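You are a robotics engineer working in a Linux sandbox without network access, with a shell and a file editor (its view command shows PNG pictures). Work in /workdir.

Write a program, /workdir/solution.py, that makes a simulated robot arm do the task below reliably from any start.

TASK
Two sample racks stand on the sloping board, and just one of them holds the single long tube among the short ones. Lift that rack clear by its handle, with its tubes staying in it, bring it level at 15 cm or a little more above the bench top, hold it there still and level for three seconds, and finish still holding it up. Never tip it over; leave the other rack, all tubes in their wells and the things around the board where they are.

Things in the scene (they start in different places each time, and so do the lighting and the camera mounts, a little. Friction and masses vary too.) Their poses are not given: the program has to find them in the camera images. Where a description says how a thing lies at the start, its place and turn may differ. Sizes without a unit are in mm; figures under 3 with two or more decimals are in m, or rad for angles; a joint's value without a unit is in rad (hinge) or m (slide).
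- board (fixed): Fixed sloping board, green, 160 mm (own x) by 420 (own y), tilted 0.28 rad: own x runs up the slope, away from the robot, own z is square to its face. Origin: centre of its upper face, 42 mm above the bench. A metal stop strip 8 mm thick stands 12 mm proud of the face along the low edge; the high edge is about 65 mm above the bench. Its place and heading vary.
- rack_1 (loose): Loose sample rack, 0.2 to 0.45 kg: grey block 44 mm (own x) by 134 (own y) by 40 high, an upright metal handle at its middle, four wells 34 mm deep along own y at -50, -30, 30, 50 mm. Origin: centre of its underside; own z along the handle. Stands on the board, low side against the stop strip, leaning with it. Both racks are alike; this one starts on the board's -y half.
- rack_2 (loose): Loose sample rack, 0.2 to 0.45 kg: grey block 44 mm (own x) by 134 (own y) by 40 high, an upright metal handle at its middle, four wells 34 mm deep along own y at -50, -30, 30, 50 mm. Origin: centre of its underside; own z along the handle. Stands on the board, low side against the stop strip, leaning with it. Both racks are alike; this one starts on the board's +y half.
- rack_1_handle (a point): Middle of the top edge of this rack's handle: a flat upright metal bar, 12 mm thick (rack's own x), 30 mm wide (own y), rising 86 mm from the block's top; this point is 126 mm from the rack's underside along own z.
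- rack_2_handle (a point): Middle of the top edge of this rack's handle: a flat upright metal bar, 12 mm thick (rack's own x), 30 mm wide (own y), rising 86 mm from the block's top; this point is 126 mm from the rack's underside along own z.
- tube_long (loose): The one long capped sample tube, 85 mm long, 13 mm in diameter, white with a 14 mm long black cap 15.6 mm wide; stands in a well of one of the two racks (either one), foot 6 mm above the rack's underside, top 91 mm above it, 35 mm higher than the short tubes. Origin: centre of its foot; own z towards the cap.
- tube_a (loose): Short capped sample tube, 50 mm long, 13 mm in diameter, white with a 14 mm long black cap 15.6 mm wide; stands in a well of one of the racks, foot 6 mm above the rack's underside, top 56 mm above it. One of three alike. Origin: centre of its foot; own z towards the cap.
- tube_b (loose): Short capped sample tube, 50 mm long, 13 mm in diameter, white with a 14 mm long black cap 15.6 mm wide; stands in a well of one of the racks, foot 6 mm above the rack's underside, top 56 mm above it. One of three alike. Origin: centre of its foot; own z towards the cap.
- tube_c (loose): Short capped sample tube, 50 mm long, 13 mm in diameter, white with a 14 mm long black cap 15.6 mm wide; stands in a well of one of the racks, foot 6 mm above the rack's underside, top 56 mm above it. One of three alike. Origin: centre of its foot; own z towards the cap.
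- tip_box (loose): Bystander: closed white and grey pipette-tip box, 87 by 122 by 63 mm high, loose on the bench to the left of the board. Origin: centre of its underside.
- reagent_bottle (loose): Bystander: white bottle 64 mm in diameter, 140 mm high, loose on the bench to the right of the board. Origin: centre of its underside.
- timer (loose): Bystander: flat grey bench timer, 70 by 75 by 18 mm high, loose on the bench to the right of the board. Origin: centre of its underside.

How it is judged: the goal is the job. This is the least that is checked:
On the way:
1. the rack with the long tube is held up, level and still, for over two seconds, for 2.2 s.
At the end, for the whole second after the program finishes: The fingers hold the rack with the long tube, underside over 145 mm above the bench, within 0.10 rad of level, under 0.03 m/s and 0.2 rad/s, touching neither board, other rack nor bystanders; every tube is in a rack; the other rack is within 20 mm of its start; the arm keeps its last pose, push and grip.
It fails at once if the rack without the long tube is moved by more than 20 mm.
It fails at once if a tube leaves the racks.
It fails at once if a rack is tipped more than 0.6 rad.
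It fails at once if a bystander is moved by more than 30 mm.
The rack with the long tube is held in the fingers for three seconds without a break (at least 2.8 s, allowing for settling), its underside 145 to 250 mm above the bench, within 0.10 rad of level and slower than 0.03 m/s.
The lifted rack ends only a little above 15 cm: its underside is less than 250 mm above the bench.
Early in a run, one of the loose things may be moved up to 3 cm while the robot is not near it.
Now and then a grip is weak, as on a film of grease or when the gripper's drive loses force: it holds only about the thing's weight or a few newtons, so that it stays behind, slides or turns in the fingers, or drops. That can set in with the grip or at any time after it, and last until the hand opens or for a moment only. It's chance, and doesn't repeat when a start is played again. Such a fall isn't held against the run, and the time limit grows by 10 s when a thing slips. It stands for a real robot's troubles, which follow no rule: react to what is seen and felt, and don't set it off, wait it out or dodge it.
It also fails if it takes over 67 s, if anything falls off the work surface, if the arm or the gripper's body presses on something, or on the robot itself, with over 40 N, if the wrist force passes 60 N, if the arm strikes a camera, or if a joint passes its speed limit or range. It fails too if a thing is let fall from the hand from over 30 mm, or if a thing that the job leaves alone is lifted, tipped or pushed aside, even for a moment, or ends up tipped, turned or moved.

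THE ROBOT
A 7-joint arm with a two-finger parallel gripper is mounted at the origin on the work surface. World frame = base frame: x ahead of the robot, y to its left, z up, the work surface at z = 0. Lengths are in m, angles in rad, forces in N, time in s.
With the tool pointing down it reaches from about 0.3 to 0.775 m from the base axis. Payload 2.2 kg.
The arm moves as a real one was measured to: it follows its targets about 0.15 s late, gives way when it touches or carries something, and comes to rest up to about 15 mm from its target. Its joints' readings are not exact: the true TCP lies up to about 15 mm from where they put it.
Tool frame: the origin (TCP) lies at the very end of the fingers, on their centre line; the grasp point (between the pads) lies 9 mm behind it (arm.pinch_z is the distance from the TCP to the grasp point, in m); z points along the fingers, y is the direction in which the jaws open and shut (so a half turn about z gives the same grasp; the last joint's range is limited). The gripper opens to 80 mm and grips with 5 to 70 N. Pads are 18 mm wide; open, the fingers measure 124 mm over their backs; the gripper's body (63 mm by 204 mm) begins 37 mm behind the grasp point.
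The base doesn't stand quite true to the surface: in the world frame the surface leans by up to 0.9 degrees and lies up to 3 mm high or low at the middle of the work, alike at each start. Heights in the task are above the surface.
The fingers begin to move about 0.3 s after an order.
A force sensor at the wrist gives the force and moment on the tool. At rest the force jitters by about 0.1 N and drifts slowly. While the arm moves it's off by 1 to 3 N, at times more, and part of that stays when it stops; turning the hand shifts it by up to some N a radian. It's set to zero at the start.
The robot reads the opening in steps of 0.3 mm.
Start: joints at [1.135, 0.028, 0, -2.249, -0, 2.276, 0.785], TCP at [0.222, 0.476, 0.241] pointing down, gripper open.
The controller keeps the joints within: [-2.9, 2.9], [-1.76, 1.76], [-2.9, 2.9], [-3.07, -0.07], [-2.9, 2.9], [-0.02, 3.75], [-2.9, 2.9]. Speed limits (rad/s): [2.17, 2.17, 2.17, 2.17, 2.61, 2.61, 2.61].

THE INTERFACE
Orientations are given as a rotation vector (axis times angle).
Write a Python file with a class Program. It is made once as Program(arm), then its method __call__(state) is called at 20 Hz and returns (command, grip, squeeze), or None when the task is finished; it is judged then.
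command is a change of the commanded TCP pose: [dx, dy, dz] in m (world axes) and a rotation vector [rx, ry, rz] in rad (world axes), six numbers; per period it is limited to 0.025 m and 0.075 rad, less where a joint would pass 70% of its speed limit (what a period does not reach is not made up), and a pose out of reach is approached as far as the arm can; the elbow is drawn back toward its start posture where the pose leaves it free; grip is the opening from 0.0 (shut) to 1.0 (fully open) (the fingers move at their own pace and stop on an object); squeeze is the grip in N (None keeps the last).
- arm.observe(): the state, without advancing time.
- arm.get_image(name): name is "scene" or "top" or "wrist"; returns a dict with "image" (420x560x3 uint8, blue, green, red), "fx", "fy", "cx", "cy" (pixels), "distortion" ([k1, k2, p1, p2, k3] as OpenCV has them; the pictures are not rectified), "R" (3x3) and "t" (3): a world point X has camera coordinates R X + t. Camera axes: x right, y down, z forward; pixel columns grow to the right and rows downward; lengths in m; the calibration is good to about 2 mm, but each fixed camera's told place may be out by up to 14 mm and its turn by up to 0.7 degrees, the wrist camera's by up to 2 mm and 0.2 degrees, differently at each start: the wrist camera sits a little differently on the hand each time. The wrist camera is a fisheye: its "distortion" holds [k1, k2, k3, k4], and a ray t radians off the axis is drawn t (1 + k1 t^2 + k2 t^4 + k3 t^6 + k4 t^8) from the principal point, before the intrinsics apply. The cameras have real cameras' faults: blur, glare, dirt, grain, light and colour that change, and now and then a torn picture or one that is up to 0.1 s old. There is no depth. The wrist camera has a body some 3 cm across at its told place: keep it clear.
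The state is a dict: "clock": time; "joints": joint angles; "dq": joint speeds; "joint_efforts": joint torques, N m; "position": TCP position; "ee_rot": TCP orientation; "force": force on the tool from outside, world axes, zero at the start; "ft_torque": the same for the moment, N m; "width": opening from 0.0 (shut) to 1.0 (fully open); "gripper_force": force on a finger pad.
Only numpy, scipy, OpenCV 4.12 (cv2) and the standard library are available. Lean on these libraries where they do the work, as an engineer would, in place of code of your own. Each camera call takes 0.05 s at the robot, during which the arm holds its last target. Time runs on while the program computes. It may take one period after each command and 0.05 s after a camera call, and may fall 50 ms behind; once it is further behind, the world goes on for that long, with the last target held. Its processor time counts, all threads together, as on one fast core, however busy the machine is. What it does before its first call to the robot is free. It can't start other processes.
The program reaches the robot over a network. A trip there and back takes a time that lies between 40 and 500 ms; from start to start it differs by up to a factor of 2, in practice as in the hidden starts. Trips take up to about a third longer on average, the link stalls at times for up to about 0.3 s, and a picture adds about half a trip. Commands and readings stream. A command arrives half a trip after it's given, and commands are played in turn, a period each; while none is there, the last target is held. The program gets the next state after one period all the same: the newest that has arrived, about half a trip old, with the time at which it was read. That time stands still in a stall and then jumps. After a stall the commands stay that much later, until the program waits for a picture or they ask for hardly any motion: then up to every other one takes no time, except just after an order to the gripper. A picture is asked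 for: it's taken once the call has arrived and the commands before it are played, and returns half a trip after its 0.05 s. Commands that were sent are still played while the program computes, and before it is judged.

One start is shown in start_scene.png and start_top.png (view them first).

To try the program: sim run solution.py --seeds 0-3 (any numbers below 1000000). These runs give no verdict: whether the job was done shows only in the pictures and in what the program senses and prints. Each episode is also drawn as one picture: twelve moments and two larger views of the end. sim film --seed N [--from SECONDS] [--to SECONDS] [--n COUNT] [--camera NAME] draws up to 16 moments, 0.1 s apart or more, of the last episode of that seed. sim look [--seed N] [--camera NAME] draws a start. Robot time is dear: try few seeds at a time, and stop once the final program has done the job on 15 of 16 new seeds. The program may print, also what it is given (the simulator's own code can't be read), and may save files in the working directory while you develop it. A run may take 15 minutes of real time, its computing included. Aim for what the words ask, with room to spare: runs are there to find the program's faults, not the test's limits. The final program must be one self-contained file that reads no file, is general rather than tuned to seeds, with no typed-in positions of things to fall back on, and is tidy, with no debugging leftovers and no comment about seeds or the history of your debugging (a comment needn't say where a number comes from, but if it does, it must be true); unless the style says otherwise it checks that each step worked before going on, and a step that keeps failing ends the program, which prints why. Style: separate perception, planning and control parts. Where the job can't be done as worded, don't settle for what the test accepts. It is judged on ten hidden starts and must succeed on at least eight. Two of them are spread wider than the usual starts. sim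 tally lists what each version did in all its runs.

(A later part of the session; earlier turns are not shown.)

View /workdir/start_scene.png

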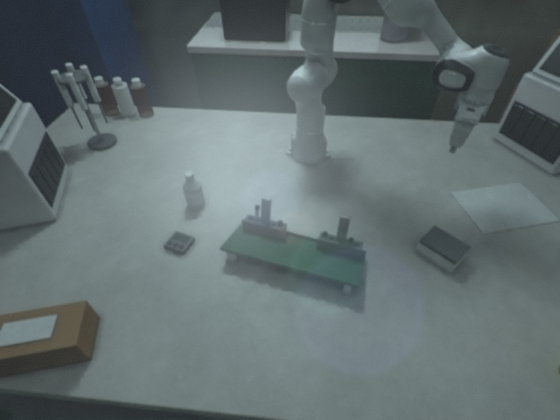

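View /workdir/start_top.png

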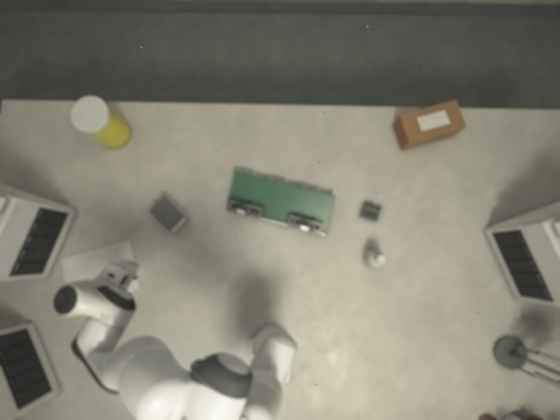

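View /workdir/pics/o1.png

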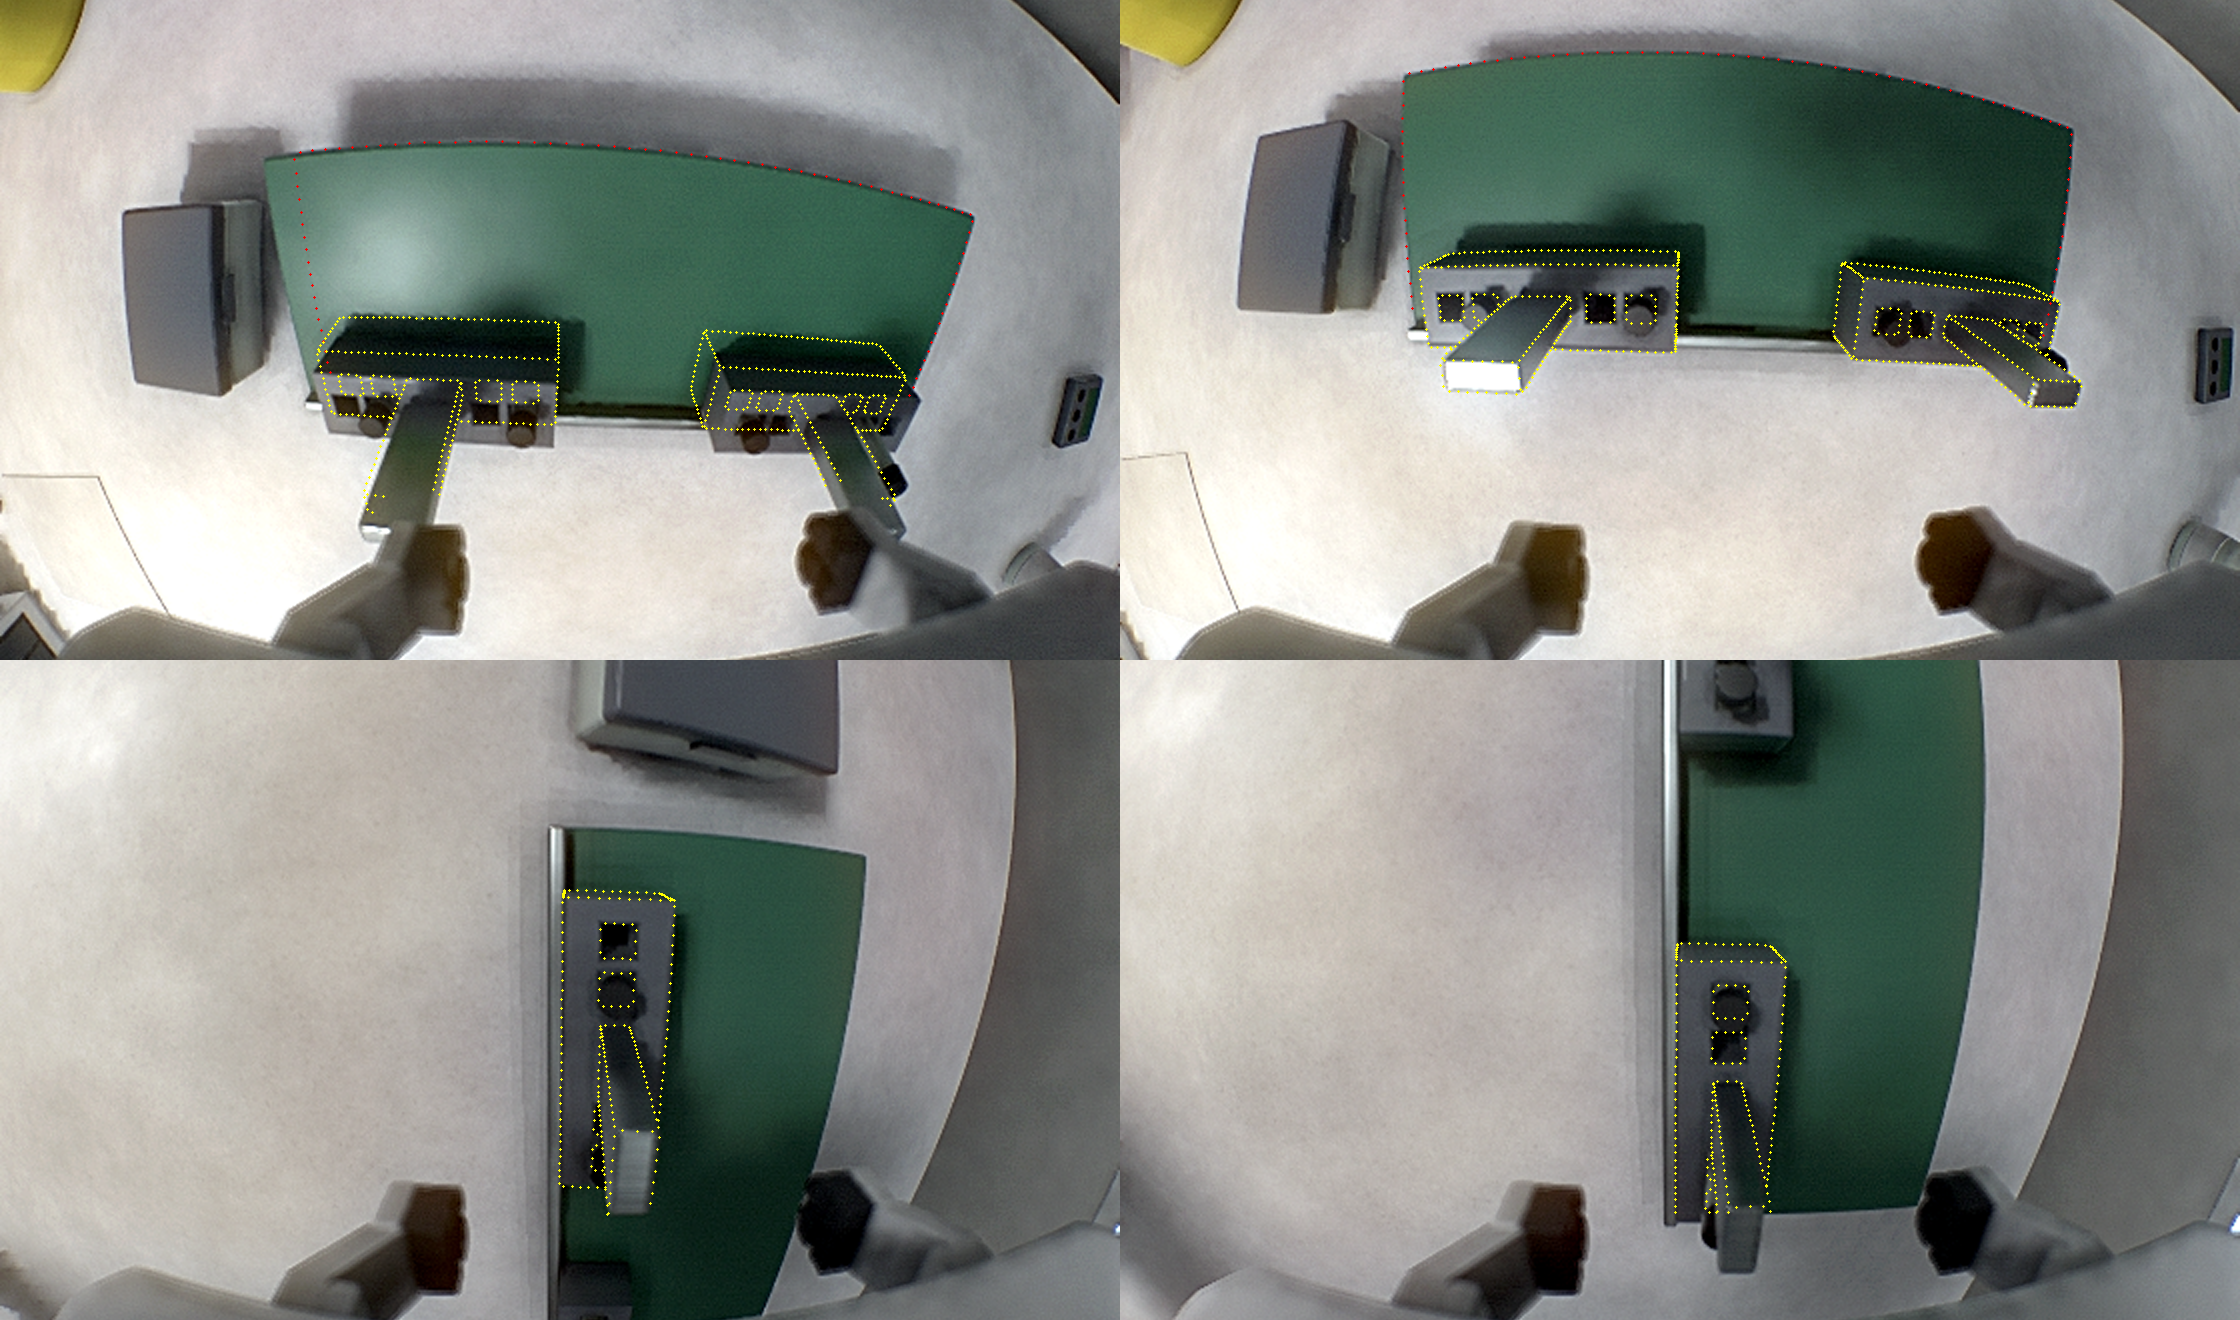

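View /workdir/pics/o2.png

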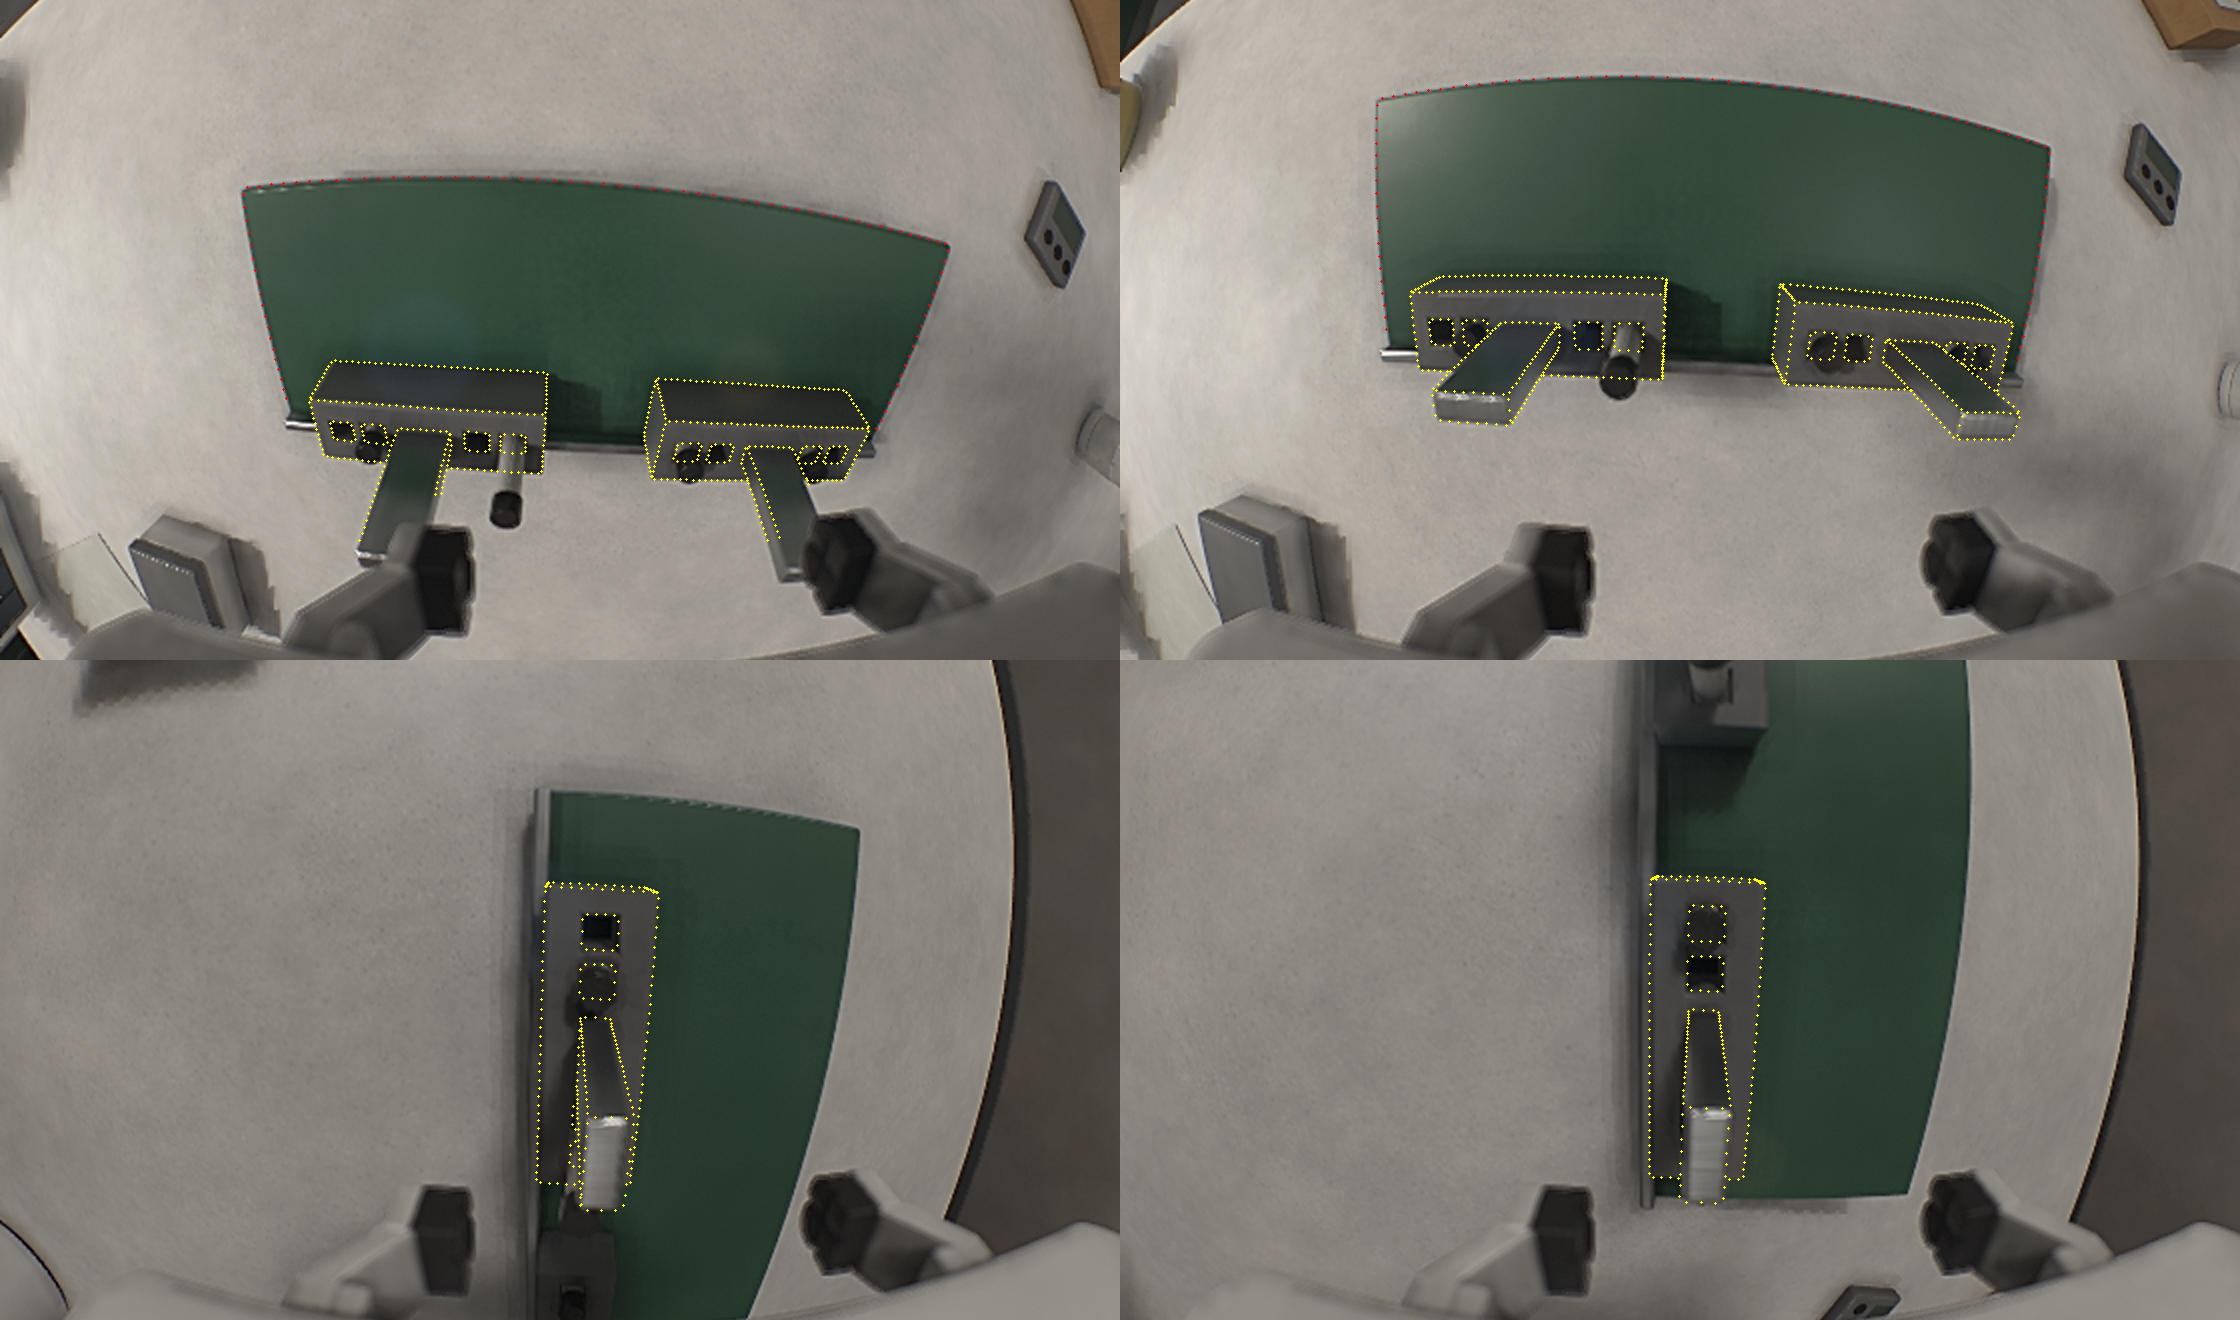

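```bash
cd /workdir; rm pics/look_*; for s in $(seq 10 33); do sim look --seed $s --camera top | awk '{print $2}' >> dev/looks.txt; done; python3 - <<'E'
import cv2,numpy as np
f=open('dev/looks.txt').read().split()
ims=[cv2.imread(x)[100:330,110:470] for x in f]
cv2.imwrite('pics/layouts.png',np.vstack([np.hstack(ims[i:i+4]) for i in range(0,24,4)]))
import pickle,glob
np.set_printoptions(precision=4,suppress=True,linewidth=200)
log=pickle.load(open(sorted(glob.glob('data/p1_*'))[1],'rb'))[1]
for i,s in enumerate(log[:125]): print(i,s['clock'],s['position'],np.abs(s['dq']).max().round(4),s['force'].round(1),s['ft_torque'].round(3))
E
```

View /workdir/pics/layouts.png

```text
0 0.0 [0.2216 0.4759 0.2397] 0.0009 [0. 0. 0.] [ 0.006 -0.013  0.004]
1 1.1167 [0.2216 0.4759 0.2397] 0.0008 [0. 0. 0.] [-0.005  0.008 -0.005]
2 1.1667 [0.2216 0.4759 0.2397] 0.0008 [-0.1  0.1 -0. ] [-0.004 -0.005  0.019]
3 1.1667 [0.2216 0.4759 0.2397] 0.0008 [-0.1  0.1 -0. ] [-0.004 -0.005  0.019]
4 1.1833 [0.2216 0.4759 0.2397] 0.0007 [-0.   0.1  0.1] [-0.004 -0.004 -0.003]
5 1.2333 [0.2216 0.4759 0.2397] 0.0008 [-0.1 -0.  -0. ] [ 0.007 -0.003 -0.01 ]
6 1.3667 [0.2216 0.4759 0.2397] 0.0009 [-0.1 -0.   0. ] [ 0.002  0.005 -0.01 ]
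7 1.4 [0.2216 0.4759 0.2397] 0.0012 [-0. -0.  0.] [ 0.003 -0.004 -0.01 ]
8 1.45 [0.2216 0.4759 0.2397] 0.0009 [ 0.   0.  -0.1] [-0.009 -0.001  0.002]
9 1.5167 [0.2216 0.4759 0.2397] 0.0008 [-0.1  0.  -0. ] [0.008 0.002 0.007]
10 1.5667 [0.2216 0.4759 0.2397] 0.0006 [-0.  -0.  -0.1] [-0.011  0.002  0.015]
11 1.5917 [0.2216 0.4759 0.2397] 0.0007 [-0.1  0.   0.1] [ 0.002 -0.002  0.015]
12 1.6167 [0.2216 0.4759 0.2397] 0.0004 [0.  0.1 0.1] [-0.011 -0.013  0.007]
13 1.6667 [0.2217 0.4758 0.2397] 0.0094 [-0.4  0.3 -0. ] [ 0.013  0.028 -0.009]
14 1.7667 [0.2241 0.4747 0.2397] 0.0507 [-1.2  0.7  0.1] [0.04  0.068 0.015]
15 1.8167 [0.2271 0.4731 0.2396] 0.0799 [-0.7  1.1  0.5] [0.058 0.08  0.009]
16 1.8667 [0.2313 0.4707 0.2392] 0.106 [-0.9  0.8  1.7] [0.052 0.061 0.008]
17 1.9083 [0.2356 0.4681 0.2388] 0.1275 [-0.2  0.9  0.7] [0.048 0.056 0.016]
18 1.9417 [0.2394 0.4657 0.2383] 0.1421 [ 0.5  1.4 -0.3] [0.056 0.052 0.01 ]
19 1.9917 [0.2457 0.4615 0.2375] 0.1597 [-0.6  0.6 -0.1] [0.054 0.055 0.012]
20 2.0667 [0.2562 0.4542 0.2365] 0.183 [-0.5  0.8 -0.2] [ 0.034  0.036 -0.006]
21 2.1167 [0.2637 0.4485 0.2361] 0.1988 [-0.7  1.  -0.6] [0.069 0.028 0.004]
22 2.1583 [0.2703 0.4434 0.236 ] 0.2124 [ 0.4  1.2 -0.7] [ 0.056  0.02  -0.002]
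23 2.2083 [0.2786 0.4366 0.236 ] 0.2307 [ 0.3  1.7 -0.6] [ 0.077  0.024 -0.003]
24 2.2667 [0.2889 0.428  0.2364] 0.2508 [0.5 0.5 0.5] [0.045 0.03  0.008]
25 2.3167 [0.2982 0.42   0.2367] 0.2688 [0.6 0.8 0.5] [ 0.053  0.022 -0.002]
26 2.3417 [0.3031 0.4158 0.2369] 0.2779 [-0.5  1.1  0.4] [0.058 0.031 0.009]
27 2.3917 [0.313  0.4071 0.2373] 0.2947 [0.1 0.8 0.8] [ 0.042  0.027 -0.004]
28 2.4417 [0.3233 0.398  0.2377] 0.3101 [-1.  -0.3  0.2] [ 0.041  0.042 -0.005]
29 2.5 [0.3359 0.3869 0.238 ] 0.3255 [0.3 1.  0.2] [ 0.057  0.023 -0.009]
30 2.55 [0.3469 0.377  0.2383] 0.3366 [-0.2  1.  -0.5] [ 0.087 -0.007  0.022]
31 2.5667 [0.3506 0.3736 0.2383] 0.3394 [-0.1  0.8 -0.8] [0.046 0.004 0.01 ]
32 2.6167 [0.3615 0.3631 0.2383] 0.3496 [0.7 0.9 1.5] [ 0.061 -0.023  0.024]
33 2.7167 [0.3829 0.3406 0.2384] 0.3635 [ 0.1 -0.9  0.3] [0.03  0.01  0.003]
34 2.7583 [0.3918 0.3311 0.2389] 0.3677 [-1.  -0.2  1.3] [0.022 0.004 0.011]
35 2.8083 [0.4026 0.3198 0.24  ] 0.3718 [-0.8 -0.3  0.8] [ 0.016  0.023 -0.011]
36 2.8583 [0.4138 0.3087 0.2413] 0.3737 [ 0.4  0.4 -0.7] [0.018 0.021 0.004]
37 2.8917 [0.4214 0.3014 0.2423] 0.3747 [-0.8  0.6  0.3] [0.017 0.024 0.011]
38 2.9417 [0.4331 0.2906 0.2434] 0.3745 [-1.  -0.6  0.8] [ 0.008  0.014 -0.004]
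39 2.9833 [0.443  0.2818 0.2441] 0.3743 [-1.  -0.1 -0.1] [ 0.018  0.02  -0.01 ]
40 3.0333 [0.4549 0.2712 0.2445] 0.3737 [ 0.1 -0.6 -0. ] [ 0.007  0.027 -0.017]
41 3.1167 [0.4748 0.2542 0.2445] 0.3712 [ 0.4 -0.6  0.4] [0.012 0.029 0.01 ]
42 3.1667 [0.4866 0.2445 0.2442] 0.3848 [-0.3  0.2  0.3] [ 0.003  0.022 -0.   ]
43 3.2167 [0.4983 0.2352 0.2439] 0.4076 [ 0.5  0.2 -0.9] [0.003 0.039 0.011]
44 3.2667 [0.5098 0.2262 0.2436] 0.4246 [ 0.   0.3 -0.8] [-0.011  0.03  -0.015]
45 3.3167 [0.5209 0.2176 0.2433] 0.4201 [-0.2 -0.3 -0.6] [-0.027  0.022 -0.007]
46 3.3667 [0.5313 0.2097 0.2429] 0.4276 [-0.8 -0.4 -0.9] [ 0.033  0.019 -0.015]
47 3.4 [0.5379 0.2046 0.2427] 0.4366 [ 0.2 -0.6 -0.1] [0.008 0.04  0.002]
48 3.4167 [0.5411 0.202  0.2426] 0.4419 [0.8 0.1 0.7] [ 0.028  0.017 -0.003]
49 3.4667 [0.5505 0.1945 0.2424] 0.4588 [-0.3  0.2  0.1] [ 0.02   0.041 -0.002]
50 3.5083 [0.5581 0.1882 0.2424] 0.4671 [-1.2 -0.   0.3] [0.01  0.041 0.007]
51 3.5333 [0.5625 0.1845 0.2425] 0.4693 [-2.3 -0.1 -0.3] [ 0.019  0.037 -0.013]
52 3.5833 [0.5711 0.1774 0.2426] 0.4675 [-0.5 -0.5 -1.2] [-0.003  0.043 -0.008]
53 3.7083 [0.5903 0.1614 0.2427] 0.4325 [-0.  -0.4 -0.1] [-0.019 -0.002 -0.015]
54 3.7583 [0.597  0.1559 0.2426] 0.41 [ 0.6 -0.1 -0.4] [-0.02  -0.002 -0.016]
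55 3.8083 [0.6031 0.1509 0.2424] 0.3838 [ 0.2 -0.6 -0. ] [-0.027  0.015 -0.006]
56 3.8667 [0.6095 0.1458 0.2422] 0.3489 [-0.3 -0.3 -0.6] [-0.022  0.025  0.003]
57 3.9167 [0.6142 0.1421 0.2419] 0.3136 [-0.8 -0.1 -0.8] [-0.021  0.001  0.   ]
58 3.95 [0.617  0.1399 0.2418] 0.2903 [-0.8 -0.6 -1.4] [-0.023 -0.001 -0.011]
59 4.0 [0.6207 0.1374 0.2416] 0.2484 [-0.2 -0.2 -0.4] [-0.022  0.005 -0.012]
60 4.0667 [0.6244 0.1351 0.2412] 0.1902 [0.2 0.1 0. ] [-0.027 -0.013 -0.   ]
61 4.1167 [0.6264 0.1341 0.241 ] 0.1437 [ 0.3 -0.4  0.2] [-0.024 -0.003 -0.014]
62 4.1667 [0.6277 0.1339 0.2408] 0.1136 [-0.1 -0.2 -0.1] [-0.025  0.001  0.002]
63 4.2167 [0.6284 0.1343 0.2406] 0.1098 [-0.  -0.4 -0.1] [-0.002  0.01   0.002]
64 4.2667 [0.6285 0.1349 0.2404] 0.1065 [ 0.  -0.1 -0. ] [ 0.035  0.016 -0.012]
65 4.95 [0.629  0.1379 0.2398] 0.0063 [-0.3 -0.1  0.1] [-0.016  0.018 -0.003]
66 5.0083 [0.629  0.1379 0.2398] 0.0017 [-0.4  0.   0.1] [-0.002  0.029 -0.027]
67 5.0583 [0.629  0.138  0.2398] 0.0022 [-0.4  0.   0.2] [-0.007  0.033 -0.003]
68 5.1083 [0.629  0.138  0.2398] 0.0022 [-0.3 -0.   0.1] [ 0.004  0.013 -0.007]
69 5.1583 [0.629  0.138  0.2398] 0.0018 [-0.3 -0.1  0.1] [-0.006  0.016  0.008]
70 5.2083 [0.629  0.138  0.2398] 0.0008 [-0.3 -0.   0.1] [-0.021  0.037 -0.008]
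71 5.2417 [0.629  0.138  0.2398] 0.0012 [-0.4  0.   0.1] [-0.016  0.016  0.017]
72 5.2917 [0.629  0.1381 0.2398] 0.0006 [-0.4  0.   0.1] [-0.005  0.019  0.004]
73 5.3583 [0.629  0.1381 0.2398] 0.0039 [-0.3 -0.   0.1] [-0.015  0.025  0.003]
74 5.4083 [0.6289 0.1382 0.2397] 0.0192 [ 0.  -0.1  0.4] [-0.004 -0.03  -0.011]
75 5.4417 [0.6284 0.1382 0.2393] 0.0845 [1.1 0.2 1. ] [ 0.027 -0.12   0.001]
76 5.4917 [0.626  0.1376 0.2375] 0.3869 [1.5 0.5 0.8] [ 0.041 -0.077 -0.001]
77 5.5333 [0.6229 0.1367 0.2348] 0.6977 [1.9 0.5 1. ] [ 0.031 -0.092  0.006]
78 5.5833 [0.6174 0.1351 0.2308] 1.0239 [ 2.1  0.7 -0.1] [ 0.018 -0.089 -0.011]
79 5.6417 [0.6082 0.1326 0.2258] 1.3012 [ 2.2  0.4 -0.6] [-0.005 -0.032  0.003]
80 5.6917 [0.5982 0.1303 0.2219] 1.4578 [ 0.7 -0.3 -1.1] [-0.027  0.034 -0.007]
81 5.7583 [0.5822 0.1278 0.218 ] 1.495 [-0.5  0.4 -1. ] [-0.038  0.168  0.013]
82 5.8083 [0.5694 0.1265 0.2162] 1.3459 [-1.8 -0.5 -1.2] [-0.041  0.313 -0.004]
83 5.8583 [0.5576 0.1258 0.2157] 1.0489 [-2.2 -0.4 -0.8] [-0.048  0.459  0.01 ]
84 5.9083 [0.5486 0.1254 0.2167] 0.6954 [-3.4  0.5 -1.3] [-0.031  0.54   0.015]
85 5.95 [0.5436 0.1253 0.2186] 0.4351 [-3.  -0.1 -0.9] [-0.033  0.526 -0.   ]
86 5.9917 [0.5407 0.1253 0.2208] 0.2642 [-2.6 -0.7  0.1] [-0.043  0.46   0.007]
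87 6.6667 [0.5394 0.1255 0.2248] 0.0077 [-0.5  0.  -0. ] [-0.042  0.327 -0.001]
88 6.7333 [0.5394 0.1256 0.2248] 0.0026 [-0.5 -0.  -0.1] [-0.044  0.34   0.007]
89 6.7833 [0.5394 0.1256 0.2248] 0.0013 [-0.5  0.  -0.1] [-0.045  0.332 -0.   ]
90 6.8167 [0.5394 0.1256 0.2248] 0.0013 [-0.4  0.1 -0.2] [-0.045  0.329  0.006]
91 6.8667 [0.5394 0.1256 0.2248] 0.0003 [-0.4  0.1 -0.2] [-0.04   0.334  0.001]
92 6.9333 [0.5394 0.1256 0.2248] 0.001 [-0.5  0.1 -0.2] [-0.055  0.335 -0.003]
93 6.9833 [0.5394 0.1256 0.2248] 0.001 [-0.4  0.1 -0.2] [-0.051  0.344 -0.006]
94 7.025 [0.5394 0.1256 0.2248] 0.0004 [-0.5  0.1 -0.1] [-0.03   0.317 -0.   ]
95 7.075 [0.5394 0.1256 0.2248] 0.005 [-0.4  0.1 -0. ] [-0.041  0.341  0.006]
96 7.125 [0.5394 0.1257 0.2248] 0.0202 [-0.5  0.2  0. ] [-0.041  0.333 -0.003]
97 7.1583 [0.5394 0.1257 0.2248] 0.0203 [-0.5  0.2 -0.2] [-0.045  0.336 -0.001]
98 7.2083 [0.5394 0.1259 0.2248] 0.0338 [-0.5 -0.1 -0.2] [-0.067  0.329 -0.015]
99 7.2833 [0.5392 0.1264 0.2248] 0.061 [-0.3 -0.6 -0.2] [-0.066  0.342 -0.03 ]
100 7.3333 [0.5391 0.1271 0.2248] 0.076 [-0.5 -0.4  0.1] [-0.068  0.331 -0.014]
101 7.3417 [0.539  0.1273 0.2248] 0.0769 [-0.6 -0.3 -0.1] [-0.047  0.332 -0.005]
102 7.3917 [0.5388 0.1285 0.2248] 0.0971 [-0.5 -0.7 -0.2] [-0.055  0.342 -0.028]
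103 7.4417 [0.5384 0.13   0.2248] 0.1141 [-0.5  0.   0.3] [-0.044  0.344 -0.026]
104 7.5167 [0.5378 0.1327 0.2248] 0.2836 [-0.5 -0.2  0.2] [-0.04   0.349 -0.027]
105 7.5667 [0.5374 0.1347 0.2248] 0.3718 [-0.7 -0.4 -0.3] [-0.045  0.35  -0.007]
106 7.6167 [0.5369 0.1367 0.2248] 0.4439 [-0.7 -0.4 -0.5] [-0.053  0.353 -0.01 ]
107 7.6667 [0.5365 0.1388 0.2249] 0.5053 [-0.5 -1.3 -0.1] [-0.048  0.342 -0.026]
108 7.7167 [0.5359 0.141  0.2249] 0.5581 [-0.1 -0.3  0.3] [-0.057  0.343 -0.021]
109 7.7583 [0.5355 0.1431 0.2249] 0.5979 [-0.2 -1.3  1. ] [-0.032  0.334 -0.013]
110 7.8083 [0.5349 0.1457 0.225 ] 0.6396 [-0.7  0.1  0.7] [-0.059  0.355 -0.006]
111 7.8583 [0.5343 0.1486 0.2252] 0.6783 [-0.8  0.  -0.5] [-0.033  0.367 -0.007]
112 7.9333 [0.5336 0.1532 0.2259] 0.7357 [-0.4 -0.7  0.4] [-0.048  0.36  -0.013]
113 7.975 [0.5334 0.1559 0.2263] 0.7631 [-0.1  0.2  0.5] [-0.049  0.36  -0.027]
114 8.0167 [0.5332 0.1586 0.2268] 0.7186 [-0.7  1.   0.8] [0.001 0.338 0.03 ]
115 8.0667 [0.533  0.1617 0.2272] 0.7282 [-1.1  1.1 -0.1] [-0.037  0.358 -0.002]
116 8.1333 [0.5328 0.1657 0.2276] 0.7532 [0.1 0.1 0.1] [-0.011  0.37  -0.004]
117 8.1833 [0.5327 0.1687 0.2278] 0.7873 [-0.2 -0.2 -0.3] [-0.046  0.367 -0.021]
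118 8.225 [0.5326 0.1712 0.228 ] 0.82 [-0.4  0.1 -0.3] [-0.048  0.371  0.001]
119 8.275 [0.5326 0.1746 0.2281] 0.845 [-0.6 -0.1  0.3] [-0.059  0.368 -0.01 ]
120 8.325 [0.5325 0.1781 0.2283] 0.8589 [-0.8  0.3 -0.1] [-0.05   0.374 -0.005]
121 8.375 [0.5324 0.1817 0.2285] 0.8672 [-0.1 -0.1  1.2] [-0.02   0.381 -0.005]
122 8.425 [0.5323 0.1852 0.2287] 0.8694 [ 0.2 -0.   0.3] [-0.038  0.385  0.009]
123 8.475 [0.5323 0.1888 0.2289] 0.8658 [ 0.3  0.2 -0.8] [-0.034  0.382 -0.002]
124 8.5083 [0.5322 0.191  0.229 ] 0.8602 [ 0.2 -0.  -0.2] [-0.028  0.381  0.004]
```

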